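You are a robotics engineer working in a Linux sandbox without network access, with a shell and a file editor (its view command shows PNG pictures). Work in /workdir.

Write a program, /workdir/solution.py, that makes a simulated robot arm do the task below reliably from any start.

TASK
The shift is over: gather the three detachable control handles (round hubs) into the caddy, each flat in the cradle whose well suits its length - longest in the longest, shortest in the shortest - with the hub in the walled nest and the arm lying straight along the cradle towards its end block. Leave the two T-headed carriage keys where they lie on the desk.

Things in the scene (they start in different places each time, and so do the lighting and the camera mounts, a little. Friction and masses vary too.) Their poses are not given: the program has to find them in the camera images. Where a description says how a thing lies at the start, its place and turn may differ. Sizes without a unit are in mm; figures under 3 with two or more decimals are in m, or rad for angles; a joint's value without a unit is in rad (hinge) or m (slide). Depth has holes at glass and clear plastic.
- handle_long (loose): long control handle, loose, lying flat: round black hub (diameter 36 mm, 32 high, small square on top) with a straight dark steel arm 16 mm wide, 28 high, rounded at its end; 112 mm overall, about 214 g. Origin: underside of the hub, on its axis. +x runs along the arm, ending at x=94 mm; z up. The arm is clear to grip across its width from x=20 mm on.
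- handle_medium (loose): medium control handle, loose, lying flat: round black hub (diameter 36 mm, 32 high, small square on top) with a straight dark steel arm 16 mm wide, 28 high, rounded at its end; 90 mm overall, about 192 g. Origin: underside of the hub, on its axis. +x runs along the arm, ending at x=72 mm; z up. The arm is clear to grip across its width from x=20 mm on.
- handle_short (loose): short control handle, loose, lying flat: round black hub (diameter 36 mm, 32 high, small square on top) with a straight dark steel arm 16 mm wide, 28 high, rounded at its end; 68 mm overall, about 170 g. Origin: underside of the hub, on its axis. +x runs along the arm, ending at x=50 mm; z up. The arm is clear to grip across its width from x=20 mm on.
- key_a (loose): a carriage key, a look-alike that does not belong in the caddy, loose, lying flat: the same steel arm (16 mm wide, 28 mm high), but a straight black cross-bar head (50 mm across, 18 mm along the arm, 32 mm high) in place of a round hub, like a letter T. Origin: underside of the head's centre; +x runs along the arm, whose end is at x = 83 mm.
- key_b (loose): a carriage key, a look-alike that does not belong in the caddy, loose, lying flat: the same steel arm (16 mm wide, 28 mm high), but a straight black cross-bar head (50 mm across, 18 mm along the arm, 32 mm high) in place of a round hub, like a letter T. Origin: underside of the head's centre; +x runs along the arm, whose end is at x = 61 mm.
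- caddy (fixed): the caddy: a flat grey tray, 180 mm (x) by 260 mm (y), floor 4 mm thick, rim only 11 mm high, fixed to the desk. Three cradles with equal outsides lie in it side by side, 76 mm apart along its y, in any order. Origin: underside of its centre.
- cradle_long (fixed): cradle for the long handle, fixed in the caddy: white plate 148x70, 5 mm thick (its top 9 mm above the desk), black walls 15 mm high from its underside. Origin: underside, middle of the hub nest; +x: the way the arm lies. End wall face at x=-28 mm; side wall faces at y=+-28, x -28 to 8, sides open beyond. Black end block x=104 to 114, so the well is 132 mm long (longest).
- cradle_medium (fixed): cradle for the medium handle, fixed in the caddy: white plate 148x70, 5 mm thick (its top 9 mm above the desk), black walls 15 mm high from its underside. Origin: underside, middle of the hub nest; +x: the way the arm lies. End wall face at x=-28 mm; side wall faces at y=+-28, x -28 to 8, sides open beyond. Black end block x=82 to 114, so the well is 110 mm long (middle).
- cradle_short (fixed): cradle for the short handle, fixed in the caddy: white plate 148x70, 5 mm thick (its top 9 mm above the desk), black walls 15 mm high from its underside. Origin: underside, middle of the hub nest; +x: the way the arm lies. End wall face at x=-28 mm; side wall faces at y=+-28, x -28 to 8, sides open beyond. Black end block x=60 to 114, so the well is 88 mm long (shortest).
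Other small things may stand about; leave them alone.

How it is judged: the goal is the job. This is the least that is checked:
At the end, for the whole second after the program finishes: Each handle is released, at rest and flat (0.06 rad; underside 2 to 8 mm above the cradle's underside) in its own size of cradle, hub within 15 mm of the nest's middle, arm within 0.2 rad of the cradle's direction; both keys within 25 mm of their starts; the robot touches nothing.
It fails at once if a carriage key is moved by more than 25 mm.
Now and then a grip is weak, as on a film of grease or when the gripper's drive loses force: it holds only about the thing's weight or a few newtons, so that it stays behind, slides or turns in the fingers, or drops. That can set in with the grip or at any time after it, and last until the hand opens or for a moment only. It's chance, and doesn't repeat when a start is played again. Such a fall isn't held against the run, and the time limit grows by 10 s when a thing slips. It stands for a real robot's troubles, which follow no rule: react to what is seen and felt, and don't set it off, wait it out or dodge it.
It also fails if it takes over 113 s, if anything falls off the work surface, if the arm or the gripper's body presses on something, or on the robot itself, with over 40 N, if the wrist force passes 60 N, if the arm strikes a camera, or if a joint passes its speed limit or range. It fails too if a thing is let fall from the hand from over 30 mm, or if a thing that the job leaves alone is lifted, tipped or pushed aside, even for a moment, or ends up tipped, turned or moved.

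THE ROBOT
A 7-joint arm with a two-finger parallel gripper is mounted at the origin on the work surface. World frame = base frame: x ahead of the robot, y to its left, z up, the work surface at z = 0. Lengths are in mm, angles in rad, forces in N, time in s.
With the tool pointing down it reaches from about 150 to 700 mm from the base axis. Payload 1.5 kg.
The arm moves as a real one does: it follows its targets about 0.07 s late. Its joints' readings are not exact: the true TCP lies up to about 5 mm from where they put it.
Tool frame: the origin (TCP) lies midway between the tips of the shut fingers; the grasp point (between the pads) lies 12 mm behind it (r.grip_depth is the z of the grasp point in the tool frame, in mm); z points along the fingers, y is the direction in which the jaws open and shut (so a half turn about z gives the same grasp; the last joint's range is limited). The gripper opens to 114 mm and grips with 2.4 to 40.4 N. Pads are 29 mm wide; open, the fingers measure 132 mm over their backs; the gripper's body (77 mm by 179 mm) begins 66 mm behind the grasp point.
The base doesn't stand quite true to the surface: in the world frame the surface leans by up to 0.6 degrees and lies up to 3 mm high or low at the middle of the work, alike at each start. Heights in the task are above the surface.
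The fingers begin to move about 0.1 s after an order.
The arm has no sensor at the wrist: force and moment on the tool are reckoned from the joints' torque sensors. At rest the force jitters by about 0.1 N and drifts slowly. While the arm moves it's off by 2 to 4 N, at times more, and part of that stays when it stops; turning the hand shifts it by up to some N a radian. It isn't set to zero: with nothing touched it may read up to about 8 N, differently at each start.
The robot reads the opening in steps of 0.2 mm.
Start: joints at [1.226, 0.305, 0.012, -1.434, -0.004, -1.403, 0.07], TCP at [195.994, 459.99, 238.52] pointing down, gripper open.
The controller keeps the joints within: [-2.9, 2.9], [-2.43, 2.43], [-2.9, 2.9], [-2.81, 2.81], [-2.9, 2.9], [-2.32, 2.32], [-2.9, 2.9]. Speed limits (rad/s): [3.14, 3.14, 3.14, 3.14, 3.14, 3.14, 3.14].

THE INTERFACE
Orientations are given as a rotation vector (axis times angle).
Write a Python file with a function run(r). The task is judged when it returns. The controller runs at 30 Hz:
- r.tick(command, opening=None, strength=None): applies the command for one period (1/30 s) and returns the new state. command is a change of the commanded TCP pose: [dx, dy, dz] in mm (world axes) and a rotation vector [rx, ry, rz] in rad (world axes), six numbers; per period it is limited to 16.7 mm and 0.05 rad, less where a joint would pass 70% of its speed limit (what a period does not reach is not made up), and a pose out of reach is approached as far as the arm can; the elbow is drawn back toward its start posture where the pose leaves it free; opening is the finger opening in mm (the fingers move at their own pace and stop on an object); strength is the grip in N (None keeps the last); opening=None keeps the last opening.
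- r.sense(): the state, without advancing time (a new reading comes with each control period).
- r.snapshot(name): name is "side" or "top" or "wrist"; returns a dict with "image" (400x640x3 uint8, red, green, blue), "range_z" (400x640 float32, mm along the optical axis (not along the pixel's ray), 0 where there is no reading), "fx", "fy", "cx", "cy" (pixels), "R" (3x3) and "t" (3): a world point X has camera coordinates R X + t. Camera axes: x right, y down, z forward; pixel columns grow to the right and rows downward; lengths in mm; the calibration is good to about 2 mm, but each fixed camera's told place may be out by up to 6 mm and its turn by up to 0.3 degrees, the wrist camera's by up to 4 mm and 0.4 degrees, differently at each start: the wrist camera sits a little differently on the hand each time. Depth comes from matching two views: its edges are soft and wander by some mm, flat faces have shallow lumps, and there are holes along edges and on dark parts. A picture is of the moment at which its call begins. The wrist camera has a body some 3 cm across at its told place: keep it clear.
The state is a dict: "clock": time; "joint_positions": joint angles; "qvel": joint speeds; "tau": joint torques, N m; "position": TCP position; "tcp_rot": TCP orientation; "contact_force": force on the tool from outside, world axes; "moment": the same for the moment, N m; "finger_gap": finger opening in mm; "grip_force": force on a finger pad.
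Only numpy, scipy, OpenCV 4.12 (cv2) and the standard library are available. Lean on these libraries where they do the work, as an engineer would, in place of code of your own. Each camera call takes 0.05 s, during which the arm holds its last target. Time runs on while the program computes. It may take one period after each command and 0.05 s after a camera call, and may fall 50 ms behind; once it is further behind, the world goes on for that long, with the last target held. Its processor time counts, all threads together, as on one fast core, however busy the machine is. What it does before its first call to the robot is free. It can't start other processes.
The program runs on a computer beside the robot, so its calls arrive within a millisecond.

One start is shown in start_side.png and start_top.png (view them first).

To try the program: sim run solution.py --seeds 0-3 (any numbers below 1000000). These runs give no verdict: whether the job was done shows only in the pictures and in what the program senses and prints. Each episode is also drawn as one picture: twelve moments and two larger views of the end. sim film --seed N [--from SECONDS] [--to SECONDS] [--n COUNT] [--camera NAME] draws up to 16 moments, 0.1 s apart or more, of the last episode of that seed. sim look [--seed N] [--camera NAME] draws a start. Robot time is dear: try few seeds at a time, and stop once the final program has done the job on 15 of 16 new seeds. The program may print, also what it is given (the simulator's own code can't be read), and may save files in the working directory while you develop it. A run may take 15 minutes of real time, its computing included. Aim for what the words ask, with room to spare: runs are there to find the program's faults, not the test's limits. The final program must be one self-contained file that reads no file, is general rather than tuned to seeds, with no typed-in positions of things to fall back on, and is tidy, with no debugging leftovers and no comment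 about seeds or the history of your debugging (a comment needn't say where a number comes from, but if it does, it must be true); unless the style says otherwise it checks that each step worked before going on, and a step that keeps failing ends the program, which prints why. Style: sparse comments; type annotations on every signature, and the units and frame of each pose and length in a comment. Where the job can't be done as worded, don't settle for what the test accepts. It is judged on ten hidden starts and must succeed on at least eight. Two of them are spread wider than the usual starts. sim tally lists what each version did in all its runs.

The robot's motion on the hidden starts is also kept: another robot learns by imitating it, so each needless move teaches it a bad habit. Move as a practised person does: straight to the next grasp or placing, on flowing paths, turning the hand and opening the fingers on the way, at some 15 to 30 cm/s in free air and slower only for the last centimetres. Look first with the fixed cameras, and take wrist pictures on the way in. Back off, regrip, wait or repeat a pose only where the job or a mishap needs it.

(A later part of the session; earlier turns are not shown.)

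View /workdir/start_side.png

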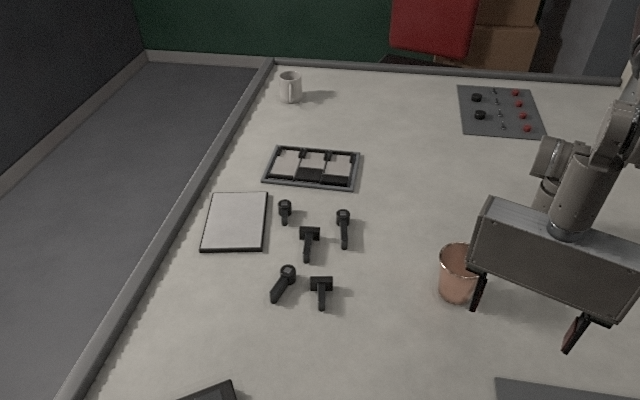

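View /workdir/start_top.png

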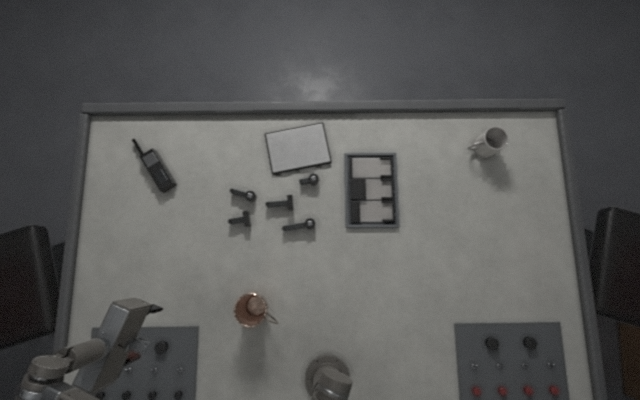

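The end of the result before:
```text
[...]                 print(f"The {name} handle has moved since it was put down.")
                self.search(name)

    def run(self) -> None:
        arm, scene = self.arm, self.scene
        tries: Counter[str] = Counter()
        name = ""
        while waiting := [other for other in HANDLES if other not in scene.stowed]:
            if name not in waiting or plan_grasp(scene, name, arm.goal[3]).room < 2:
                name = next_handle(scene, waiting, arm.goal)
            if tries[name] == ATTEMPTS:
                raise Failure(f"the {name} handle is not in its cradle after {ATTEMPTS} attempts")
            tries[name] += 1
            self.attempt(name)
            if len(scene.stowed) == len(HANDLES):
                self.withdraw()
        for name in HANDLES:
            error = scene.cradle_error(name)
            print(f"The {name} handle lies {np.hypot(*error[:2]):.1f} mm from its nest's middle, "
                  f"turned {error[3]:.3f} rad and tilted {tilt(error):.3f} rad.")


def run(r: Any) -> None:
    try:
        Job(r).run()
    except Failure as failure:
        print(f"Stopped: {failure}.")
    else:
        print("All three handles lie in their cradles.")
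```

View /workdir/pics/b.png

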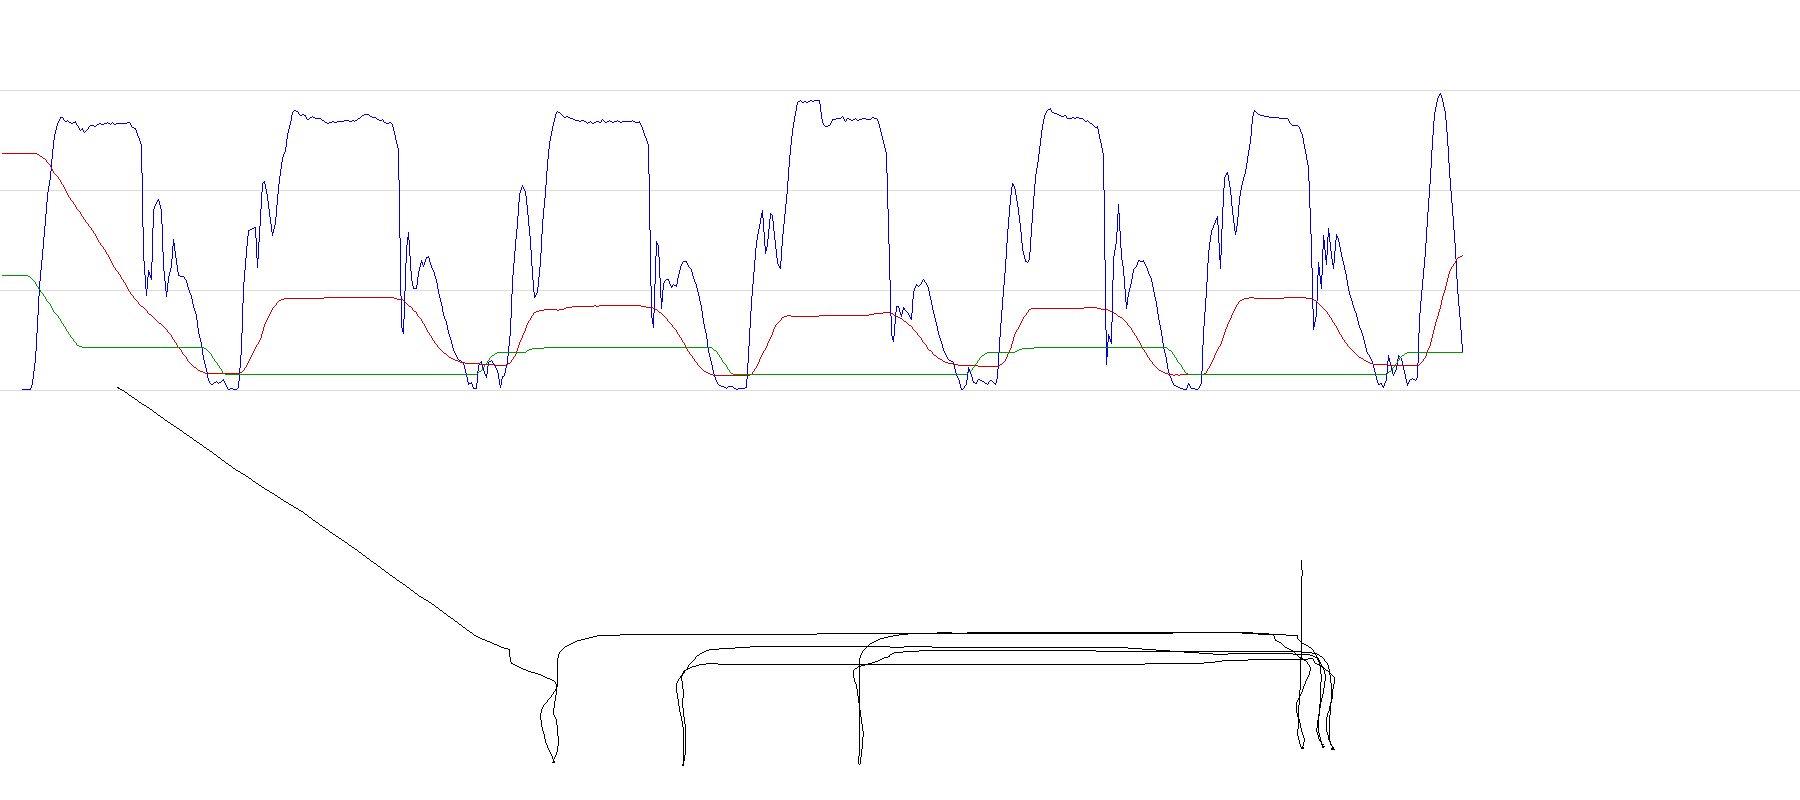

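```bash
cd /workdir && cat solution.py | head -520
```

```bash
cd /workdir && sed -n 520,1000p solution.py; cat dev.py prof.py
```

```text
"""Put the three control handles into their cradles in the caddy.

Lengths are in mm, angles in rad, times in s and forces in N. A pose is
[x, y, z, yaw, pitch, roll], in the world frame unless its comment names another.
The hand frame is the tool frame turned half about x, so that its z points up;
"held" is always a handle's pose in the hand frame, "opening" the fingers' gap in mm.
"""
import itertools
from collections import Counter, deque
from contextlib import suppress
from dataclasses import dataclass
from functools import partial
from typing import Any, Callable

import cv2
import numpy as np
from scipy import ndimage
from scipy.optimize import least_squares, linear_sum_assignment
from scipy.spatial import cKDTree
from scipy.spatial.transform import Rotation
from scipy.special import expit

Array = np.ndarray
Solid = Callable[[Array], Array]  # points in a thing's frame -> signed distance, mm

HANDLES = {"long": 94.0, "medium": 72.0, "short": 50.0}  # arm's end, x in the part's frame, mm
KEYS = {"key_a": 83.0, "key_b": 61.0}  # the same for the keys
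PARTS = HANDLES | KEYS
BLOCKS = {"long": 104.0, "medium": 82.0, "short": 60.0}  # end block's face, x in the cradle's frame, mm
HUB_RADIUS = 18.0  # mm
NEST_X, CRADLE_PITCH = -40.0, 76.0  # nests' x and their spacing along y, caddy frame, mm
PLATE_TOP, WALL_TOP = 9.0, 19.0  # z in the caddy frame, mm

PERIOD = 1 / 30  # s
SPEED, TURN_RATE, RAMP = 270.0, 1.1, 0.45  # mm/s, rad/s, s
CRUISE, HOVER = 66.0, 60.0  # TCP above the desk, mm: at the least in transit, and where the last descent begins
LOOK_AHEAD = 0.3  # the wrist picture is taken this long before the hand is over its goal, s
REACH = 750.0  # of the wrist from the base axis, mm
HAND_LENGTH = 320.0  # from the TCP to the wrist, mm
WRIST_RANGE = 2.7  # hand's yaw either side of its bearing from the base, rad
GRIP, PIVOT_GRIP = 40.0, 3.0  # N: firm, and light enough for a handle to turn between the pads
GRIP_X = 37.0  # the grip nearest the hub that keeps the pads clear of it, x in the handle's frame, mm
FINGER_FRONT = 13.0  # the fingers' face towards the camera, x in the hand frame, mm
PAD_DEPTH = 11.5  # grasp point above the TCP, hand frame, mm
RELEASE_OPENING = 38.0  # mm
LEAN = 0.8  # the hand's pitch as it takes a fallen handle, rad
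LOOK_HEIGHTS, LOOK_OPENING = (130.0, 230.0), 100.0  # TCP above the desk and finger opening in a search, mm
ATTEMPTS = 7  # for each handle
FLIP = np.diag([1.0, -1.0, -1.0])  # tool axes <-> hand axes


class Mishap(Exception):
    """A step went wrong; the handle has to be found and taken again."""


class Failure(Exception):
    """The job cannot go on."""


# ---------------------------------------------------------------- geometry

def pose(x: float = 0, y: float = 0, z: float = 0, yaw: float = 0, pitch: float = 0, roll: float = 0) -> Array:
    return np.array([x, y, z, yaw, pitch, roll], float)


def wrap(angle: float) -> float:
    return (angle + np.pi) % (2 * np.pi) - np.pi


def axes(p: Array) -> Array:
    return Rotation.from_euler("ZYX", p[3:]).as_matrix()


def pose_from(position: Array, rotation: Array) -> Array:
    return np.r_[position, Rotation.from_matrix(rotation).as_euler("ZYX")]


def to_world(p: Array, points: Array) -> Array:
    return np.asarray(points) @ axes(p).T + p[:3]


def to_local(p: Array, points: Array) -> Array:
    return (np.asarray(points) - p[:3]) @ axes(p)


def compose(a: Array, b: Array) -> Array:
    return pose_from(to_world(a, b[:3]), axes(a) @ axes(b))


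def invert(p: Array) -> Array:
    return pose_from(to_local(p, np.zeros(3)), axes(p).T)


def tilt(p: Array) -> float:
    return float(np.arccos(np.clip(axes(p)[2, 2], -1, 1)))


def lattice(*ticks: Any) -> Array:
    return np.stack(np.meshgrid(*ticks, indexing="ij"), -1).reshape(-1, len(ticks)).astype(float)


def extrude(section: Array, along: Array, low: float, high: float) -> Array:
    """Signed distance to a section swept from low to high, mm."""
    ends = np.maximum(low - along, along - high)
    return np.hypot(np.maximum(section, 0), np.maximum(ends, 0)) + np.minimum(np.maximum(section, ends), 0)


def part_sections(name: str, points: Array) -> tuple[Array, Array]:
    """Signed distances in plan to the arm and to the head, for points in the part's frame, mm."""
    x, y = points[..., 0], abs(points[..., 1])
    arm = np.hypot(x - np.clip(x, 0, PARTS[name] - 8), y) - 8
    head = np.hypot(x, y) - HUB_RADIUS if name in HANDLES else extrude(y - 25, x, -9, 9)
    return arm, head


def part_solid(name: str, points: Array) -> Array:
    arm, head = part_sections(name, points)
    return np.minimum(extrude(arm, points[..., 2], 0, 28), extrude(head, points[..., 2], 0, 32))


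def part_core(name: str) -> Array:
    """Points well inside a part, in its frame, mm."""
    return np.vstack([lattice(np.linspace(20, PARTS[name] - 7, 10), [-3, 3], [7, 21]),
                      lattice([-4, 0, 4], [-11, 11], [6, 26])])


def caddy_sections(order: tuple[str, ...], points: Array) -> tuple[Array, Array, Array]:
    """Signed distances in plan to the tray, the plates and the walls, for points in the caddy's frame, mm."""
    row = np.clip(np.round(points[..., 1] / CRADLE_PITCH), -1, 1).astype(int)
    x, y = points[..., 0] - NEST_X, abs(points[..., 1] - row * CRADLE_PITCH)
    block = np.array([BLOCKS[name] for name in order])[row + 1]
    walls = np.minimum.reduce([extrude(y - 35, x, -34, -28), extrude(abs(y - 31) - 3, x, -34, 8),
                               extrude(y - 35, x, block, 114)])
    return extrude(abs(points[..., 1]) - 130, points[..., 0], -90, 90), extrude(y - 35, x, -34, 114), walls


def wall_solid(order: tuple[str, ...], points: Array) -> Array:
    return extrude(caddy_sections(order, points)[2], points[..., 2], 0, WALL_TOP)


def caddy_solid(order: tuple[str, ...], points: Array) -> Array:
    tray, _, walls = caddy_sections(order, points)
    z = points[..., 2]
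    return np.minimum.reduce([extrude(tray, z, 0, PLATE_TOP), extrude(abs(tray + 3) - 3, z, 0, 11),
                              extrude(walls, z, 0, WALL_TOP)])


def hand_points(opening: float) -> Array:
    """Points on the fingers, the gripper's body and the camera, hand frame, mm."""
    inner, outer = opening / 2, opening / 2 + 9
    return np.vstack([lattice([-14.5, -5, 5, 14.5], [-outer, -inner, inner, outer], [0, 8, 16, 24]),
                      lattice(np.linspace(-38, 38, 5), np.linspace(-90, 90, 11), 77),
                      lattice([-38, 0, 38], [-90, 90], [100, 125, 150]),
                      lattice([60, 92], [-32, 0], 150)])


# ---------------------------------------------------------------- vision

class View:
    """One picture with depth, and the desk's plane as that picture shows it."""

    def __init__(self, shot: dict[str, Any], shift: Array) -> None:
        # shift: correction to the camera's told place, world frame, mm
        self.intrinsics = np.array([[shot["fx"], 0, shot["cx"]], [0, shot["fy"], shot["cy"]], [0, 0, 1]])
        self.rotation = np.asarray(shot["R"])
        self.eye = shift - self.rotation.T @ shot["t"]
        self.image, self.depth = shot["image"], shot["range_z"]
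        v, u = np.nonzero(self.depth[::2, ::2])
        rays = np.c_[2 * u, 2 * v, np.ones(len(u))] @ np.linalg.inv(self.intrinsics).T @ self.rotation
        self.points = self.eye + rays * self.depth[2 * v, 2 * u, None]  # world frame, mm
        self.desk = self.fit_desk()  # z = desk . [x, y, 1]
        self.heights = self.points[:, 2] - self.points[:, :2] @ self.desk[:2] - self.desk[2]

    def fit_desk(self) -> Array:
        near = self.points[::11]
        near = near[(abs(near[:, 2]) < 25) & (np.hypot(near[:, 0], near[:, 1]) < 800)]
        if len(near) < 100:
            raise Failure("a camera does not see the desk")
        design = np.c_[near[:, :2], np.ones(len(near))]
        plane = np.array([0, 0, np.percentile(near[:, 2], 15)])
        for band in (5, 4, 3, 3):
            flat = abs(near[:, 2] - design @ plane) < band
            plane = np.linalg.lstsq(design[flat], near[flat, 2], rcond=None)[0]
        return plane

    def plan(self, origin: Array, half: tuple[int, int], cell: float, level: float) -> tuple[Array, Array, Array]:
        """Grey values, heights (NaN at holes) and world points, mm, of a grid of cells that
        lies about a pose, half cells to each side, at level mm above the desk."""
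        flat = np.eye(3)
        flat[:2, :2] = axes(origin)[:2, :2] * cell
        flat[:2, 2] = origin[:2] - flat[:2, :2] @ half
        world = np.vstack([flat[:2], self.desk @ flat + [0, 0, level]])
        camera = self.rotation @ (world - np.outer(self.eye, [0, 0, 1]))
        size = (2 * half[0] + 1, 2 * half[1] + 1)
        warp = partial(cv2.warpPerspective, M=self.intrinsics @ camera, dsize=size,
                       flags=cv2.INTER_LINEAR | cv2.WARP_INVERSE_MAP)
        grey = warp(cv2.cvtColor(self.image, cv2.COLOR_RGB2GRAY).astype(np.float32), borderMode=cv2.BORDER_REPLICATE)
        depth = warp(np.where(self.depth > 0, self.depth, np.float32("nan")), borderValue=np.nan)
        cells = np.dstack([*np.meshgrid(np.arange(size[0]), np.arange(size[1])), np.ones(size[::-1])])
        eye_height = self.eye[2] - self.desk @ [*self.eye[:2], 1]
        return grey, eye_height + (level - eye_height) * depth / (cells @ camera[2]), cells @ world.T

    def sees_through(self, points: Array) -> float:
        """The share of some world points, mm, behind which the camera sees something else."""
        u, v, depth = self.intrinsics @ self.rotation @ (points - self.eye).T
        seen = ndimage.map_coordinates(self.depth, [v / depth, u / depth], order=0)
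        return float(np.mean(seen > depth + 3))


def thin(points: Array, count: int) -> Array:
    return points[np.random.default_rng(0).permutation(len(points))[:count]]


def fit_solid(solid: Solid, guess: Array, points: Array, coarse: list[int], fine: list[int]) -> tuple[Array, float]:
    """The pose near a guess that lays a solid's surface on the points, and the share of them that then lie on it.
    The two lists name the pose's entries that are free in the coarse and in the fine pass."""
    if len(points) < 40:
        return guess, 0.0
    points, best = thin(points, 600), guess
    for free, loss in ((coarse, "soft_l1"), (fine, "cauchy")):
        steps = np.diag([3, 3, 2, 0.05, 0.05, 0.1])[free]
        fit = least_squares(lambda v: solid(to_local(best + v @ steps, points)), np.zeros(len(free)),
                            bounds=(-8, 8), loss=loss, f_scale=1.5, ftol=1e-3, max_nfev=20)
        best = best + fit.x @ steps
    return best, float(np.mean(abs(fit.fun) < 2.5))


def fit_outline(name: str, guess: Array, points: Array, raised: Array) -> tuple[Array, float]:
    """The pose of a flat-lying part that best explains which points are raised (0 to 1), and the misfit."""
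    def misfit(v: Array) -> Array:
        inside = -np.minimum(*part_sections(name, to_local(pose(v[0], v[1], 0, v[2]), points)))
        return expit(inside / 2) - raised

    fit = least_squares(misfit, guess[[0, 1, 3]], x_scale=[1, 1, 0.02], method="lm", ftol=1e-3)
    return pose(fit.x[0], fit.x[1], guess[2], fit.x[2]), 2 * fit.cost / raised.sum()


def find_parts(view: View, caddy: Array, order: tuple[str, ...]) -> dict[str, Array]:
    """Poses of the handles and the keys, from the top camera."""
    cell = 2.5  # mm
    _, heights, points = view.plan(pose(450), (160, 280), cell, 28)
    known = np.isfinite(heights)
    heights = heights[tuple(ndimage.distance_transform_edt(~known, return_distances=False, return_indices=True))]
    broad = ndimage.grey_opening(ndimage.gaussian_filter(heights, 1), 21) > 10
    foreign = ndimage.maximum_filter(broad, 5) | (caddy_sections(order, to_local(caddy, points))[0] < 2)
    heights[foreign], known[foreign] = 0, False
    labels, _ = ndimage.label(ndimage.gaussian_filter(heights, 1) > 20)
    fits = []
    for index, box in enumerate(ndimage.find_objects(labels), 1):
        box = tuple(slice(max(s.start - 12, 0), s.stop + 12) for s in box)
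        blob = labels[box] == index
        if not 700 < blob.sum() * cell ** 2 < 4000 or not 24 < np.percentile(heights[box][blob], 80) < 40:
            continue
        others = ndimage.binary_dilation((labels[box] > 0) & ~blob, iterations=2)
        around = known[box] & ~others & ndimage.maximum_filter(blob, 21)
        spots = points[box][blob]
        centre = spots.mean(0)
        along = np.linalg.svd(spots - centre, full_matrices=False)[2][0]
        along *= np.sign(np.sum(((spots - centre) @ along) ** 3))
        head = centre + along * (np.min((spots - centre) @ along) + 14)
        guess = pose(head[0], head[1], head[2] - 28, np.arctan2(along[1], along[0]))
        raised = np.clip((heights[box][around] - 7) / 18, 0, 1)
        fits.append([fit_outline(name, guess, points[box][around], raised) for name in PARTS])
    if len(fits) < len(HANDLES):
        raise Failure("the top camera shows too few parts")
    rows, columns = linear_sum_assignment([[min(misfit, 0.3) for _, misfit in row] for row in fits])
    return {list(PARTS)[j]: fits[i][j][0] for i, j in zip(rows, columns) if fits[i][j][1] < 0.3}


def largest_clusters(points: Array, count: int) -> list[Array]:
    """Groups of world points, mm, that hang together in plan, the largest first."""
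    if len(points) == 0:
        return []
    cells = tuple(((points[:, :2] - points[:, :2].min(0)) / 4).astype(int).T)
    filled = np.zeros(np.max(cells, 1) + 1)
    np.add.at(filled, cells, 1)
    labels = ndimage.label(ndimage.maximum_filter(filled > 1, 2))[0][cells]
    return [points[labels == label] for label, _ in Counter(labels[labels > 0]).most_common(count)]


def fit_any_way_up(view: View, name: str, points: Array) -> tuple[Array, float]:
    """The pose of a handle, however it lies, from world points on it, mm, and how well it agrees (0 to 1)."""
    centre, solid = points.mean(0), partial(part_solid, name)
    along = np.linalg.svd(points - centre, full_matrices=False)[2][0]
    fits = []
    for turn, roll in itertools.product((0, np.pi), np.arange(4) * np.pi / 2):
        guess = pose(yaw=np.arctan2(along[1], along[0]) + turn, roll=roll)
        guess[:3] = centre - [0, 0, 12] - to_world(guess, [HANDLES[name] / 2 - 14, 0, 15])
        found, share = fit_solid(solid, guess, points, [0, 1, 2, 3, 4], [0, 1, 2, 3, 4, 5])
        share -= view.sees_through(to_world(found, part_core(name)))
        misfit = np.minimum(abs(solid(to_local(found, points))), 3).mean() / 3
        fits.append((share - misfit, found, share))
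    return max(fits, key=lambda fit: fit[0])[1:]


def caddy_picture(order: tuple[str, ...], yaw: float, half: tuple[int, int], cell: float) -> Array:
    """The caddy's brightness from above, turned by yaw, on a grid like that of View.plan."""
    u, v = np.meshgrid(np.arange(-half[0], half[0] + 1) * cell, np.arange(-half[1], half[1] + 1) * cell)
    tray, plates, walls = caddy_sections(order, to_local(pose(yaw=yaw), np.dstack([u, v, 0 * u])))
    shade = np.select([walls < 0, plates < 0, tray < -6, tray < 0], [0.0, 1.0, 0.15, 0.35], 1.0)
    return cv2.GaussianBlur(shade.astype(np.float32), (0, 0), 1.0)


SEARCH_PICTURES = [(yaw, caddy_picture(("medium",) * 3, yaw, (30, 30), 5)) for yaw in np.arange(-np.pi, np.pi, 0.1)]
ORDER_PICTURES = {order: caddy_picture(order, 0, (48, 68), 2) for order in itertools.permutations(HANDLES)}


def find_caddy(view: View) -> tuple[Array, tuple[str, ...]]:
    """The caddy's pose and its cradles in the order of its y, from the top camera."""
    grey, _, points = view.plan(pose(480), (90, 140), 5, 12)
    grey = cv2.GaussianBlur(grey, (0, 0), 0.8)
    matches = [(*cv2.minMaxLoc(cv2.matchTemplate(grey, picture, cv2.TM_CCOEFF_NORMED))[1::2], yaw)
               for yaw, picture in SEARCH_PICTURES]
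    _, (u, v), yaw = max(matches)
    rough = pose(*points[v + 30, u + 30] - [0, 0, 12], yaw)
    grey = view.plan(rough, (48, 68), 2, 12)[0]
    fits = []
    for order, picture in ORDER_PICTURES.items():
        try:
            score, warp = cv2.findTransformECC(picture, grey, np.eye(2, 3, dtype=np.float32), cv2.MOTION_EUCLIDEAN,
                                               (cv2.TERM_CRITERIA_COUNT | cv2.TERM_CRITERIA_EPS, 30, 1e-4), None, 3)
        except cv2.error:
            continue
        shift = 2 * (warp @ [48, 68, 1] - [48, 68])
        fits.append((score, order, compose(rough, pose(*shift, 0, np.arctan2(warp[1, 0], warp[0, 0])))))
    if not fits or max(fits)[0] < 0.6:
        raise Failure("the top camera does not show the caddy")
    _, order, caddy = max(fits)
    return caddy, order


def find_clutter(view: View, scene: "Scene") -> Array:
    """World points, mm, on whatever else stands on the desk, from the top camera."""
    _, heights, points = view.plan(pose(500), (125, 190), 4, 0)
    heights = cv2.medianBlur(np.nan_to_num(heights).astype(np.float32), 3)
    standing = (heights > 8) & ~ndimage.maximum_filter(heights > 180, 11)
    points, heights = points[standing], heights[standing]
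    points = points + (view.eye - points) * (heights / (view.eye[2] - points[:, 2]))[:, None]
    return points[scene.modelled_distance(points, "") > 16]


# ---------------------------------------------------------------- the scene

class Scene:
    """What is known of the desk; every pose and point is in the world frame, mm."""

    def __init__(self, top: View) -> None:
        self.desk = top.desk.copy()
        self.caddy, self.order = find_caddy(top)
        self.parts = find_parts(top, self.caddy, self.order)
        missing = [name for name in HANDLES if name not in self.parts]
        if missing:
            raise Failure(f"the top camera does not show these handles: {missing}")
        self.clutter = cKDTree(find_clutter(top, self))
        self.stowed: set[str] = set()

    def shift(self, offset: Array) -> None:
        for p in (self.caddy, *self.parts.values()):
            p[:3] += offset
        self.desk[2] += offset[2]
        self.clutter = cKDTree(self.clutter.data + offset)

    def level(self, p: Array) -> float:
        """The desk's world z under a pose, mm."""
        return float(self.desk @ [p[0], p[1], 1])

    def cradle(self, name: str) -> Array:
        """The pose of a handle that lies as it should."""
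        return compose(self.caddy, pose(NEST_X, (self.order.index(name) - 1) * CRADLE_PITCH, PLATE_TOP))

    def cradle_error(self, name: str) -> Array:
        """A handle's pose in the frame of the pose it should have."""
        return compose(invert(self.cradle(name)), self.parts[name])

    def record(self, name: str, seen: Array) -> None:
        self.parts[name] = pose_from(seen[:3], axes(seen))
        self.stowed.discard(name)
        if name in HANDLES:
            error = self.cradle_error(name)
            if np.hypot(*error[:2]) < 11 and abs(error[2]) < 4 and abs(error[3]) < 0.13 and tilt(error) < 0.05:
                self.stowed.add(name)

    def part_distance(self, points: Array, but: str) -> Array:
        return np.min([part_solid(name, to_local(p, points)) for name, p in self.parts.items() if name != but], 0)

    def modelled_distance(self, points: Array, but: str) -> Array:
        return np.minimum(self.part_distance(points, but), caddy_solid(self.order, to_local(self.caddy, points)))

    def distance(self, points: Array, but: str) -> Array:
        """From each point to the nearest thing on the desk but the named part, mm."""
        return np.minimum(self.modelled_distance(points, but), self.clutter.query(points, distance_upper_bound=80)[0])

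    def cruise(self, start: Array, end: Array, but: str) -> float:
        """World z, mm, at which the TCP can cross between two poses. Over things that are to be
        left alone it leaves room for a handle that has swung down in the fingers."""
        path = cKDTree(np.linspace(start[:2], end[:2], 30))
        tops = [self.clutter.data + [0, 0, 50], [[*end[:2], self.level(end) + CRUISE]]]
        for name, p in self.parts.items():
            if name != but:
                spine = to_world(p, lattice(np.linspace(0, PARTS[name], 5), 0, 16))
                tops.append(spine + [0, 0, 70 if name in KEYS else 48])
        tops = np.vstack(tops)
        return tops[path.query(tops[:, :2], distance_upper_bound=65)[0] < 65, 2].max()

    def free_spot(self, name: str, near: Array, shape: Array, room: float, radius: float = REACH) -> Array:
        """The nearest point on the desk about which a shape (offsets in world axes, mm) has room, mm;
        points within a radius, mm, of the base axis are preferred."""
        spots = lattice(np.arange(-300, 301, 20), np.arange(-300, 301, 20)) + near[:2]
        spots = spots[(np.linalg.norm(spots, axis=1) < REACH - 80) & (spots[:, 0] > 300)]
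        beyond = np.maximum(np.linalg.norm(spots, axis=1) - radius, 0)
        spots = spots[np.argsort(np.linalg.norm(spots - near[:2], axis=1) + 3 * beyond)]
        for spot in np.c_[spots, spots @ self.desk[:2] + self.desk[2]]:
            if self.distance(spot + shape, name).min() > room:
                return spot
        raise Failure(f"there is no room on the desk to put the {name} handle down")


@dataclass
class Grasp:
    held: Array  # the handle's pose in the hand frame
    opening: float  # mm
    room: float  # between the hand and the nearest other thing, mm


def unwound(hand: Array) -> Array:
    """The same hand pose with its yaw counted from the middle of the last joint's range."""
    bearing = np.arctan2(hand[1], hand[0])
    return np.r_[hand[:3], bearing + wrap(hand[3] - bearing), hand[4:]]


def hand_for(handle: Array, held: Array) -> Array:
    return unwound(compose(handle, invert(held)))


def wrist_turn(hand: Array) -> float:
    return abs(wrap(hand[3] - np.arctan2(hand[1], hand[0])))


def quarter_turns(handle: Array) -> int:
    """How a handle lies: 0 upright, 1 or 3 on a side, 2 on its back."""
    return round(handle[5] / (np.pi / 2)) % 4


def squared(handle: Array) -> Array:
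    """The pose with the tilts taken out that the closing fingers will take out, or will not notice."""
    turned = pose(yaw=handle[3], pitch=handle[4] * (abs(handle[4]) > 0.06), roll=quarter_turns(handle) * np.pi / 2)
    turned[:3] = to_world(handle, [GRIP_X, 0, 14]) - to_world(turned, [GRIP_X, 0, 14])
    return turned


def arm_width(handle: Array) -> float:
    """Across the arm as it lies, mm."""
    return 28.0 if quarter_turns(handle) % 2 else 16.0


def plan_grasp(scene: Scene, name: str, yaw_now: float) -> Grasp:
    """A grip across the arm, as near the hub as the neighbours allow. A fallen handle is taken
    with the hand leaning, so that its hub hangs low once the hand is straight."""
    handle = squared(scene.parts[name])
    fallen, length = quarter_turns(handle) > 0, HANDLES[name]

    def effort(turn: float) -> float:
        pick, place = unwound(handle + pose(yaw=turn)), unwound(scene.cradle(name) + pose(yaw=turn))
        if fallen:
            return wrist_turn(pick)
        strained = max(wrist_turn(pick), wrist_turn(place)) > WRIST_RANGE
        return 100 * strained + abs(pick[3] - yaw_now) + abs(place[3] - pick[3]) + turn / 2

    turn = min((0.0, np.pi), key=effort)
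    if fallen:
        pitches, depths, places = np.linspace(LEAN, 0, 8), [2], np.arange(length - 15, 30, -22)
    else:
        pitches, depths, places = [handle[4]], [6, 0], np.arange(GRIP_X, length - 4, 8)
    grasps = []
    for pitch, depth, along, play in itertools.product(pitches, depths, places, (26, 20, 14, 9)):
        hand = pose(*to_world(handle, [along, 0, 14]) - [0, 0, depth], handle[3] + turn, pitch * np.cos(turn))
        if fallen and pitch > 0 and np.linalg.norm(to_world(hand, [0, 0, HAND_LENGTH])[:2]) > REACH:
            continue
        hand[2] = max(hand[2], scene.level(hand) + 4 + 14.5 * abs(np.sin(hand[4])))
        opening = arm_width(handle) + play
        room = scene.distance(to_world(hand, hand_points(opening)), name).min()
        grasps.append(Grasp(compose(invert(hand), handle), opening, room))
        if room > 6:
            break
    return max(grasps, key=lambda grasp: grasp.room)


def plan_tipping(scene: Scene, name: str, held: Array, opening: float) -> Array:
    """A hand pose that has the held handle's hub on free desk, and from which it topples when let go:
    upright if it lay on its side, or onto its side if it lay on its back."""
    here = scene.parts[name]
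    bearing, on_back = np.arctan2(here[1], here[0]), quarter_turns(here) == 2
    if on_back:
        attitudes = [pose(yaw=bearing + np.pi / 2, pitch=-LEAN * np.sign(axes(held)[0, 0]), roll=0.3)]
    else:
        side = min((1, -1), key=lambda side: tilt(compose(pose(roll=side), held)))
        attitudes = [pose(yaw=bearing, roll=side * roll) for roll in np.arange(1.1, 0.7, -0.02)]
    angles, heights = lattice(np.linspace(0, 2 * np.pi, 36), [0, 32]).T
    rims = np.c_[HUB_RADIUS * np.cos(angles), HUB_RADIUS * np.sin(angles), heights]
    for hand in attitudes:
        handle = compose(hand, held)
        hand[2] = -to_world(handle, rims)[:, 2].min()
        if to_world(hand, hand_points(opening))[:, 2].min() > 8:
            break
    length = HANDLES[name]
    landing = lattice(np.arange(-45, length + 35, 15), np.linspace(-60, 60, 9), 10)  # about the hub, mm
    if on_back or abs(held[4]) < LEAN / 2:  # it will lie on its side: leave room to lean over it
        landing = np.vstack([landing, lattice(length + np.arange(20, 131, 22), np.arange(-110, 111, 22), 30)])
    lying = pose(*handle[:2], 0, hand[3] - np.pi / 2 if on_back else handle[3])
    shape = np.vstack([to_world(hand, hand_points(opening)), to_world(lying, landing)])
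    return unwound(hand + pose(*scene.free_spot(name, here, shape, 12, REACH - HAND_LENGTH * np.sin(LEAN) - 40)))


def next_handle(scene: Scene, waiting: list[str], hand: Array) -> str:
    """The first of the shortest round, leaving hemmed-in handles for later."""
    cramped = {name: max(0.0, 8 - plan_grasp(scene, name, hand[3]).room) for name in waiting}

    def cost(names: tuple[str, ...]) -> float:
        stops = [hand[:2]] + [p[:2] for name in names for p in (scene.parts[name], scene.cradle(name))]
        return np.linalg.norm(np.diff(stops, axis=0), axis=1).sum() + 200 * cramped[names[0]]
```

```text
        return np.linalg.norm(np.diff(stops, axis=0), axis=1).sum() + 200 * cramped[names[0]]

    return min(itertools.permutations(waiting), key=cost)[0]


# ---------------------------------------------------------------- motion

class Arm:
    """Moves the hand along a sum of smooth strokes, which may overlap and be added on the way."""

    def __init__(self, robot: Any) -> None:
        self.robot = robot
        self.state = robot.tick(np.zeros(6))
        self.opening, self.strength = self.state["finger_gap"], GRIP
        self.steps = np.zeros((0, 6))  # the change of pose in each coming period
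        self.target = self.measured()  # the commanded hand pose
        self.past = deque([self.target] * 3, 3)  # the arm follows two periods late, so it is at the first of these
        self.lifts: list[float] = []  # recent upward forces on the hand, N

    def measured(self) -> Array:
        state = self.robot.sense()
        return unwound(pose_from(state["position"], Rotation.from_rotvec(state["tcp_rot"]).as_matrix() @ FLIP))

    def resync(self) -> None:
        """With the arm at rest and free, its measured pose is the commanded one."""
        self.target = self.measured()
        self.past.extend([self.target] * 3)

    def trim(self, least: float) -> None:
        """Steers out what the arm has not followed, if that is more than least, mm (5 mm more in height).
        Only for an arm that is at rest or going straight down."""
        error = self.measured() - self.past[0]
        error[2] *= abs(error[2]) > least + 5
        if np.linalg.norm(error[:3]) > least:
            self.target = self.target + error
            self.past.extend([past + error for past in self.past])
            self.stroke(-error, 0.25 + np.linalg.norm(error[:3]) / 100)

    @property
    def goal(self) -> Array:
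        return self.target + self.steps.sum(0)

    @property
    def time_left(self) -> float:
        return len(self.steps) * PERIOD

    def stroke(self, change: Array, duration: float, delay: float = 0.0) -> None:
        """Adds a change of the hand's world pose, eased in and out."""
        first, count = round(delay / PERIOD), max(round(duration / PERIOD), 2)
        time = (np.arange(count) + 0.5) * PERIOD
        rate = 1 - np.cos(np.pi * np.minimum(np.minimum(time, time[::-1]) / min(RAMP, duration / 2), 1))
        self.steps = np.pad(self.steps, ((0, max(0, first + count - len(self.steps))), (0, 0)))
        self.steps[first:first + count] += np.outer(rate / rate.sum(), change)

    def brake(self, duration: float) -> None:
        """Replaces all strokes by a run-out."""
        fading = (1 + np.cos(np.linspace(0, np.pi, round(duration / PERIOD) + 2)[1:-1])) / 2
        self.steps = np.outer(fading, self.steps[:1].sum(0))

    def tick(self) -> None:
        target = self.target + self.steps[:1].sum(0)
        turn = Rotation.from_matrix(axes(target) @ axes(self.target).T).as_rotvec()
        self.state = self.robot.tick(np.r_[target[:3] - self.target[:3], turn], self.opening, self.strength)
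        self.target, self.steps = target, self.steps[1:]
        self.past.append(target)
        self.lifts = self.lifts[-11:] + [self.state["contact_force"][2]]

    def advance(self, duration: float, stop: Callable[[], bool | None] = lambda: False) -> bool:
        """Runs for a time; true if it was cut short."""
        for _ in range(round(duration / PERIOD)):
            self.tick()
            if stop():
                return True
        return False

    def finish(self) -> None:
        self.advance(self.time_left)

    def halt(self) -> None:
        """Gives up all strokes and comes to rest."""
        self.brake(0.08 + np.linalg.norm(self.steps[:1, :3]) / PERIOD / 1600)
        self.finish()

    def pushed(self, force: float) -> bool:
        """Whether the upward force on the hand has just risen by more than force, N."""
        return len(self.lifts) > 4 and min(self.lifts[-2:]) - np.median(self.lifts[:-3]) > force

    def is_blocked(self) -> bool:
        return self.pushed(8)

    def rise(self, z: float) -> float:
        """Starts up to a world z, mm, unless already higher; returns the time until the hand may cross."""
        height = z - self.goal[2]
        if height < 1:
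            return 0.0
        duration = max(0.4 + height / 300, 0.45)
        self.stroke(pose(z=height), duration)
        return duration * (0.35 + 9 / (height + 10))

    def cross(self, end: Array, cruise: float, delay: float) -> float:
        """Starts over to a hand pose, at cruise (world z, mm) until nearly there; returns the time to get over it."""
        change = end - self.goal
        drop = min(cruise - self.goal[2], 0.0)
        duration = RAMP + max(np.linalg.norm([*change[:2], drop]) / SPEED, np.linalg.norm(change[3:]) / TURN_RATE)
        self.stroke(np.r_[change[:2], drop, change[3:]], duration, delay)
        last = change[2] - drop
        self.stroke(pose(z=last), 0.6 + abs(last) / 300, delay + duration - RAMP)
        return delay + duration

    def steer(self, end: Array, duration: float) -> float:
        """Starts to line up over a hand pose and to go down to it; returns the time to line up."""
        change = end - self.goal
        lining_up = max(0.35, np.hypot(*change[:2]) / 50, abs(change[3:]).max() / 0.5)
        self.stroke(np.r_[change[:2], 0, change[3:]], lining_up)
        self.stroke(pose(z=change[2]), duration, lining_up - 0.3)
        return lining_up


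class WristCamera:
    """The wrist camera, with its told place corrected by where it sees the open fingers."""

    def __init__(self, arm: Arm) -> None:
        self.arm = arm
        hand = arm.measured()
        view = View(arm.robot.snapshot("wrist"), np.zeros(3))
        x, y, z = to_local(hand, view.points).T
        half = arm.state["finger_gap"] / 2
        pads = (z > 15) & (z < 42) & (abs(abs(y) - half) < 16) & (abs(x) < 22)
        faces = [np.median(y[pads & (abs(x) < 7) & (side * y > 0)]) for side in (-1, 1)]
        front = np.median(x[pads & (abs(abs(y - np.mean(faces)) - half - 5) < 2)])
        self.shift = np.clip(np.nan_to_num([FINGER_FRONT - front, -np.mean(faces), 0]), -6, 6)  # hand frame, mm
        self.rotation = view.rotation @ axes(hand)  # hand axes -> camera axes
        self.eye = to_local(hand, view.eye) + self.shift  # hand frame, mm

    def look(self) -> tuple[View, Array]:
        """A picture, and its points in the hand frame, mm."""
        shot = self.arm.robot.snapshot("wrist")
        hand_axes = np.asarray(shot["R"]).T @ self.rotation
        view = View(shot, hand_axes @ self.shift)
        return view, (view.points - view.eye) @ hand_axes + self.eye


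# ---------------------------------------------------------------- the job

def survey(robot: Any) -> Scene:
    for _ in range(2):
        with suppress(Failure):
            return Scene(View(robot.snapshot("top"), np.zeros(3)))
    return Scene(View(robot.snapshot("top"), np.zeros(3)))


class Job:
    def __init__(self, robot: Any) -> None:
        self.arm = Arm(robot)
        self.scene = survey(robot)
        self.camera = WristCamera(self.arm)
        self.aligned = False  # whether the scene has been shifted to agree with the wrist camera

    def loose_points(self, view: View, in_hand: Array, name: str, margin: float) -> Array:
        """World points, mm, on neither the desk, the hand nor anything known but the named part."""
        x, y, z = in_hand.T
        fingers = (abs(x) < 22) & (abs(y) > self.arm.state["finger_gap"] / 2 - 4) & (z > -12)
        points = thin(view.points[(view.heights > 7) & (view.heights < 75) & (z < 40) & ~fingers], 9000)
        points = points[self.scene.modelled_distance(points, name) > margin]
        return points[self.scene.clutter.query(points, distance_upper_bound=8)[0] > 8]

    def see_part(self, view: View, in_hand: Array, name: str, agreement: float = 0.7) -> bool:
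        """Corrects the pose of a part that lies about where it is thought to."""
        guess, solid = self.scene.parts[name], partial(part_solid, name)
        points = self.loose_points(view, in_hand, name, 3)
        distance = solid(to_local(guess, points))
        points = points[(distance < 20) & (distance < self.scene.modelled_distance(points, name))]
        found, share = fit_solid(solid, guess, points, [0, 1, 3], [0, 1, 2, 3, 4, 5])
        share -= view.sees_through(to_world(found, part_core(name)))
        if share > agreement:
            self.scene.record(name, found)
        return share > agreement

    def see_caddy(self, view: View) -> bool:
        scene = self.scene
        points = thin(view.points[abs(view.heights - WALL_TOP + 0.5) < 3.5], 2500)
        solid = partial(wall_solid, scene.order)
        points = points[(solid(to_local(scene.caddy, points)) < 15) & (scene.part_distance(points, "") > 6)]
        found, share = fit_solid(solid, scene.caddy, points, [0, 1, 3], [0, 1, 2, 3])
        if share > 0.7:
            scene.caddy = found
        return share > 0.7

    def see_held(self, view: View, in_hand: Array, name: str, held: Array) -> Array:
        """The handle's pose in the hand frame, from a slice between the fingers."""
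        x, y, z = in_hand.T
        between = (abs(y) < 4) & (abs(x) < 85) & (abs(z - 5) < 70) & (view.heights > 5)
        points = in_hand[between][self.scene.modelled_distance(view.points[between], name) > 5]
        solid, pads = partial(part_solid, name), pose(z=PAD_DEPTH)
        best = fit_solid(solid, held, points, [0, 2, 4], [0, 2, 4])
        for swing in (0.5, 1.0, 1.5) if best[1] < 0.85 else ():
            swung = to_world(pose(z=PAD_DEPTH, pitch=-swing * np.cos(held[3])), to_local(pads, held[:3]))
            fit = fit_solid(solid, pose(*swung, held[3], held[4] - swing), points, [0, 2, 4], [0, 2, 4])
            best = max(best, fit, key=lambda f: f[1])
        if best[1] < 0.5:
            raise Mishap("it is not seen in the hand")
        return best[0]

    def back_off(self) -> None:
        arm = self.arm
        arm.brake(0.2)
        if arm.opening < RELEASE_OPENING:
            if arm.state["finger_gap"] > 12:
                self.release(arm.state["finger_gap"] + 22)
            arm.opening = max(arm.opening, RELEASE_OPENING)

    def search(self, name: str) -> None:
        """Rises until it finds a handle, wherever and however it has come to lie."""
        arm, scene = self.arm, self.scene
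        if np.linalg.norm(arm.goal[:3] - scene.parts[name][:3]) < 80:
            arm.rise(scene.level(arm.goal) + HOVER + 8)
            arm.finish()
            if self.see_part(*self.camera.look(), name, 0.92) and tilt(scene.parts[name]) < 0.06:
                return
        for height in LOOK_HEIGHTS:
            delay = arm.rise(scene.level(arm.goal) + height)
            if tilt(arm.goal) > 0.1:
                arm.stroke(np.r_[0, 0, 0, 0, -arm.goal[4:]], RAMP + tilt(arm.goal) / TURN_RATE, delay)
            arm.advance(delay)
            arm.opening = LOOK_OPENING
            arm.finish()
            view, in_hand = self.camera.look()
            for other in [other for other in scene.parts if other != name and other not in scene.stowed]:
                self.see_part(view, in_hand, other, 0.85)
            for cluster in largest_clusters(self.loose_points(view, in_hand, name, 5), 3):
                found, share = fit_any_way_up(view, name, cluster)
                if share > 0.7:
                    scene.record(name, found)
                    return
        raise Failure(f"the {name} handle cannot be found again")

    def locate(self, name: str) -> None:
        """Takes the close look before a grasp; the first also brings the top camera's scene into line."""
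        scene = self.scene
        view, in_hand = self.camera.look()
        expected = scene.parts[name]
        scene.shift(np.array([0, 0, view.desk @ [*expected[:2], 1] - scene.level(expected)]))
        if not self.see_part(view, in_hand, name):
            raise Mishap("it is not where it was seen")
        if not self.aligned:
            seen = scene.parts[name].copy()
            scene.shift(np.r_[seen[:2] - expected[:2], 0])
            scene.parts[name], self.aligned = seen, True

    def approach(self, name: str, hand: Array, opening: float) -> None:
        """Brings the empty hand nearly over a pose and takes a close look at the handle."""
        arm = self.arm
        near = np.linalg.norm(hand[:2] - arm.goal[:2]) < 40
        cruise = hand[2] + HOVER if near else self.scene.cruise(arm.goal, hand, "")
        delay = arm.rise(cruise)
        arrival = arm.cross(np.r_[hand[:2], max(self.scene.level(hand) + HOVER, hand[2] + 40), hand[3:]], cruise, delay)
        arm.advance(delay)
        arm.opening, arm.strength = opening, GRIP
        arm.advance(arrival - delay - LOOK_AHEAD * (1.0 if self.aligned else 0.5))
        self.locate(name)

    def descend(self, hand: Array) -> None:
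        """Takes the empty hand all but the last of the way down to a pose."""
        arm = self.arm
        blocked = arm.advance(arm.steer(hand, 0.9) + 0.2, arm.is_blocked)
        arm.trim(2.5)
        if blocked or arm.advance(arm.time_left - 0.17, arm.is_blocked):
            arm.brake(0.0)
            raise Mishap("the fingers met something on the way down")

    def pick(self, name: str) -> Array:
        """Goes to a handle and grips it; returns its pose in the hand frame."""
        arm, scene = self.arm, self.scene
        grasp = plan_grasp(scene, name, arm.goal[3])
        if grasp.room < 0 or abs(scene.parts[name][4]) > 0.9:
            raise Failure(f"the fingers cannot get at the {name} handle")
        self.approach(name, hand_for(squared(scene.parts[name]), grasp.held), grasp.opening)
        self.descend(hand_for(squared(scene.parts[name]), grasp.held))
        arm.opening = 0.0
        arm.advance(arm.time_left + 0.1)
        arm.resync()
        arm.advance(0.5, lambda: arm.state["grip_force"] > GRIP / 2)
        if self.is_weak() or abs(arm.state["finger_gap"] - arm_width(scene.parts[name])) > 5:
            raise Mishap("the grip is not sound")
        return grasp.held

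    def turn_over(self, name: str) -> None:
        """Turns a fallen handle a quarter turn towards upright."""
        arm, scene = self.arm, self.scene
        opening = arm_width(scene.parts[name]) + 16
        hand = plan_tipping(scene, name, self.pick(name), opening)
        cruise = max(scene.cruise(arm.goal, hand, name) + 25, hand[2] + 45)
        arm.cross(hand + pose(z=40), cruise, arm.rise(cruise))
        arm.advance(arm.time_left, self.check_held)
        arm.trim(5)
        self.lower(hand)
        self.release(opening)
        back = axes(arm.goal)[:, 2] * 55
        arm.stroke(pose(*back), 0.8)
        arm.stroke(pose(z=scene.level(hand) + LOOK_HEIGHTS[0] - arm.goal[2]), 0.9, 0.5)
        arm.stroke(np.r_[-back[:2], 0, 0, -arm.goal[4:]], 1.4, 0.8)
        arm.advance(1.0)
        arm.opening = LOOK_OPENING
        arm.finish()

    def check_held(self) -> None:
        if self.arm.state["finger_gap"] < 12:
            raise Mishap("it is not in the fingers")

    def is_weak(self) -> bool:
        self.check_held()
        return self.arm.state["grip_force"] < GRIP / 3

    def is_touching(self, force: float) -> bool:
        self.check_held()
        return self.arm.pushed(force)

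    def is_secure(self, held: Array) -> bool:
        """Whether the grip is firm, with the handle about straight and well between the pads."""
        return not self.is_weak() and abs(held[4]) < 0.2 and to_local(held, np.zeros(3))[2] < 18

    def move_holding(self, duration: float) -> bool:
        """Runs for a time, but stops the arm if the grip weakens; true if it did not."""
        if not self.arm.advance(duration, self.is_weak):
            return True
        self.arm.halt()
        return False

    def carry(self, name: str, held: Array) -> None:
        """Takes the gripped handle to its cradle, or lays it down nearby if it slips."""
        arm, scene = self.arm, self.scene
        cruise = scene.cruise(arm.goal, scene.cradle(name), name)
        self.move_holding(arm.rise(cruise))
        held = self.see_held(*self.camera.look(), name, held)
        if not self.is_secure(held):
            arm.halt()
            self.set_down(name, self.see_held(*self.camera.look(), name, held), squared(scene.parts[name]))
            raise Mishap("it slipped as it was lifted")
        for _ in range(ATTEMPTS):
            above = hand_for(scene.cradle(name), held)
            above[2] = scene.level(above) + HOVER
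            arrived = self.move_holding(arm.cross(above, cruise, arm.rise(cruise)) - LOOK_AHEAD)
            view, in_hand = self.camera.look()
            held = self.see_held(view, in_hand, name, held)
            arrived |= np.linalg.norm(arm.goal[:2] - above[:2]) < 40
            if arrived and abs(held[4]) < 0.6 and self.see_caddy(view):
                self.set_down(name, held, scene.cradle(name))
                return
            if arrived or not self.is_secure(held):
                break
        trouble = "its cradle was not seen" if self.is_secure(held) else "it slipped on the way"
        self.lay_aside(name, held)
        raise Mishap(trouble)

    def lay_aside(self, name: str, held: Array) -> None:
        arm = self.arm
        arm.brake(0.2)
        hanging = compose(arm.goal, pose(held[0], 0, 0, held[3]))
        spine = to_world(pose(z=12, yaw=hanging[3]), lattice(np.linspace(-25, HANDLES[name], 8), 0, 0))
        spot = pose(*self.scene.free_spot(name, hanging, spine, 38), hanging[3])
        hand = self.touchdown(name, held, spot)[0]
        if np.linalg.norm(hand[:2] - arm.goal[:2]) > 30:
            cruise = self.scene.cruise(arm.goal, hand, name)
            arm.cross(np.r_[hand[:2], cruise, hand[3:]], cruise, arm.rise(cruise))
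            arm.advance(arm.time_left, self.check_held)
            held = self.see_held(*self.camera.look(), name, held)
        self.set_down(name, held, spot)

    def touchdown(self, name: str, held: Array, spot: Array) -> list[Array]:
        """Hand poses from first touch until the handle lies flat at a spot; one that has swung
        in the fingers is lowered about its lowest edge."""
        if abs(held[4]) < 0.2 and not self.is_weak():
            return [hand_for(spot, held)]
        edge = np.array([-HUB_RADIUS if held[4] < 0 else HANDLES[name], 0, 0])  # handle frame, mm
        pads = to_local(held, [0, 0, PAD_DEPTH])
        poses = []
        for pitch in np.linspace(held[4], 0, 2 + int(abs(held[4]) / 0.3)):
            point = to_world(spot, edge + to_world(pose(pitch=pitch), pads - edge))
            height = max(point[2] - PAD_DEPTH, spot[2] + 3)
            poses.append(unwound(pose(point[0], point[1], height, spot[3] - held[3])))
        return poses

    def lower(self, hand: Array) -> None:
        """Goes down towards a hand pose until the held handle touches."""
        arm = self.arm
        arm.steer(hand + pose(z=4), 0.55 + abs(arm.goal[2] - hand[2]) / 150)
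        brisk = arm.time_left - 0.25
        arm.stroke(pose(z=-9), 0.75, brisk - 0.1)
        if (arm.advance(brisk, partial(self.is_touching, 8))
                or arm.advance(arm.time_left, partial(self.is_touching, 3.5))):
            arm.brake(0.0)
            arm.stroke(pose(z=arm.measured()[2] - arm.target[2] - 0.5), 0.15)

    def pivot(self, hands: list[Array]) -> None:
        """Leads the lightly held handle through a row of hand poses, while its hub stays put."""
        self.arm.strength = PIVOT_GRIP
        for index, hand in enumerate(hands):
            self.arm.stroke(hand - self.arm.goal, 0.5, 0.25 * index)
        self.arm.advance(self.arm.time_left, self.check_held)

    def release(self, opening: float) -> None:
        self.arm.opening = opening
        self.arm.advance(0.8, lambda: self.arm.state["finger_gap"] > opening - 6)

    def set_down(self, name: str, held: Array, spot: Array) -> None:
        first, *arc = self.touchdown(name, held, spot)
        self.lower(first)
        if arc:
            self.pivot(arc)
        self.release(RELEASE_OPENING)
        self.scene.parts[name] = spot

    def attempt(self, name: str) -> None:
        """One try at stowing a handle, or at righting it; afterwards it is known how the handle lies."""
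        try:
            if not quarter_turns(self.scene.parts[name]):
                self.carry(name, self.pick(name))
                if self.see_part(*self.camera.look(), name) and name in self.scene.stowed:
                    return
                raise Mishap("it does not lie properly in its cradle")
            print(f"The {name} handle is not upright: turning it over.")
            self.turn_over(name)
        except Mishap as mishap:
            print(f"The {name} handle, at {self.arm.state['clock']:.1f} s: {mishap}.")
            self.back_off()
        self.search(name)

    def withdraw(self) -> None:
        """Rises clear of the caddy and looks whether every handle still lies where it was put."""
        arm, scene = self.arm, self.scene
        arm.rise(scene.level(arm.goal) + LOOK_HEIGHTS[0])
        arm.finish()
        view = self.camera.look()[0]
        for name in HANDLES:
            if view.sees_through(to_world(scene.parts[name], part_core(name))) > 0.35:
                print(f"The {name} handle has moved since it was put down.")
                self.search(name)

    def run(self) -> None:
        arm, scene = self.arm, self.scene
        tries: Counter[str] = Counter()
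        name = ""
        while waiting := [other for other in HANDLES if other not in scene.stowed]:
            if name not in waiting or plan_grasp(scene, name, arm.goal[3]).room < 2:
                name = next_handle(scene, waiting, arm.goal)
            if tries[name] == ATTEMPTS:
                raise Failure(f"the {name} handle is not in its cradle after {ATTEMPTS} attempts")
            tries[name] += 1
            self.attempt(name)
            if len(scene.stowed) == len(HANDLES):
                self.withdraw()
        for name in HANDLES:
            error = scene.cradle_error(name)
            print(f"The {name} handle lies {np.hypot(*error[:2]):.1f} mm from its nest's middle, "
                  f"turned {error[3]:.3f} rad and tilted {tilt(error):.3f} rad.")


def run(r: Any) -> None:
    try:
        Job(r).run()
    except Failure as failure:
        print(f"Stopped: {failure}.")
    else:
        print("All three handles lie in their cradles.")
exec(open('/workdir/solution.py').read())
import pickle,os,time
_run=run
class Proxy:
    def __init__(s,r): s.r=r;s.log=[];s.shots=[]
    def tick(s,c,o=None,st=None):
        x=s.r.tick(c,o,st);s.log.append((np.array(c),o,st,x));return x
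    def sense(s): return s.r.sense()
    def snapshot(s,n):
        st=s.r.sense();x=s.r.snapshot(n);s.shots.append((n,x,st));return x
_fs=fit_solid
def fit_solid(solid,guess,points,*free):
    t=time.process_time();o=_fs(solid,guess,points,*free)
    np.set_printoptions(suppress=True,precision=2,linewidth=200)
    print('   fit',solid.args[0] if isinstance(solid.args[0],str) else 'caddy',len(points),o[0],'d',o[0]-guess,round(o[1],2),f'{1000*(time.process_time()-t):.0f}ms');return o
def run(r):
    p=Proxy(r)
    try: _run(p)
    finally:
        os.makedirs('/workdir/logs',exist_ok=True);f=f"/workdir/logs/{len(os.listdir('/workdir/logs'))}.pkl"
        print(f,p.log[-1][3]['clock']);pickle.dump((p.log,p.shots),open(f,'wb'))
import pickle,sys,numpy as np,cv2
log,shots=pickle.load(open(f'logs/{sys.argv[1]}.pkl','rb'))
t=np.array([l[3]['clock'] for l in log]);P=np.array([l[3]['position'] for l in log]);v=np.linalg.norm(np.diff(P,axis=0),axis=1)/np.diff(t)
im=np.full((800,1800,3),255,np.uint8);X=lambda t:(t*75).astype(np.int32)
for y in range(0,400,100): cv2.line(im,(0,390-y),(1800,390-y),(220,220,220))
cv2.polylines(im,[np.c_[X(t[1:]),390-v].astype(np.int32)],False,(200,0,0),1)
cv2.polylines(im,[np.c_[X(t),390-P[:,2]].astype(np.int32)],False,(0,0,200),1)
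cv2.polylines(im,[np.c_[X(t),390-np.array([l[3]['finger_gap'] for l in log])].astype(np.int32)],False,(0,150,0),1)
cv2.polylines(im,[np.c_[900-P[:,1]*1.7,790-P[:,2]*1.7].astype(np.int32)],False,(0,0,0),1)
cv2.imwrite('pics/b.png',im)
```

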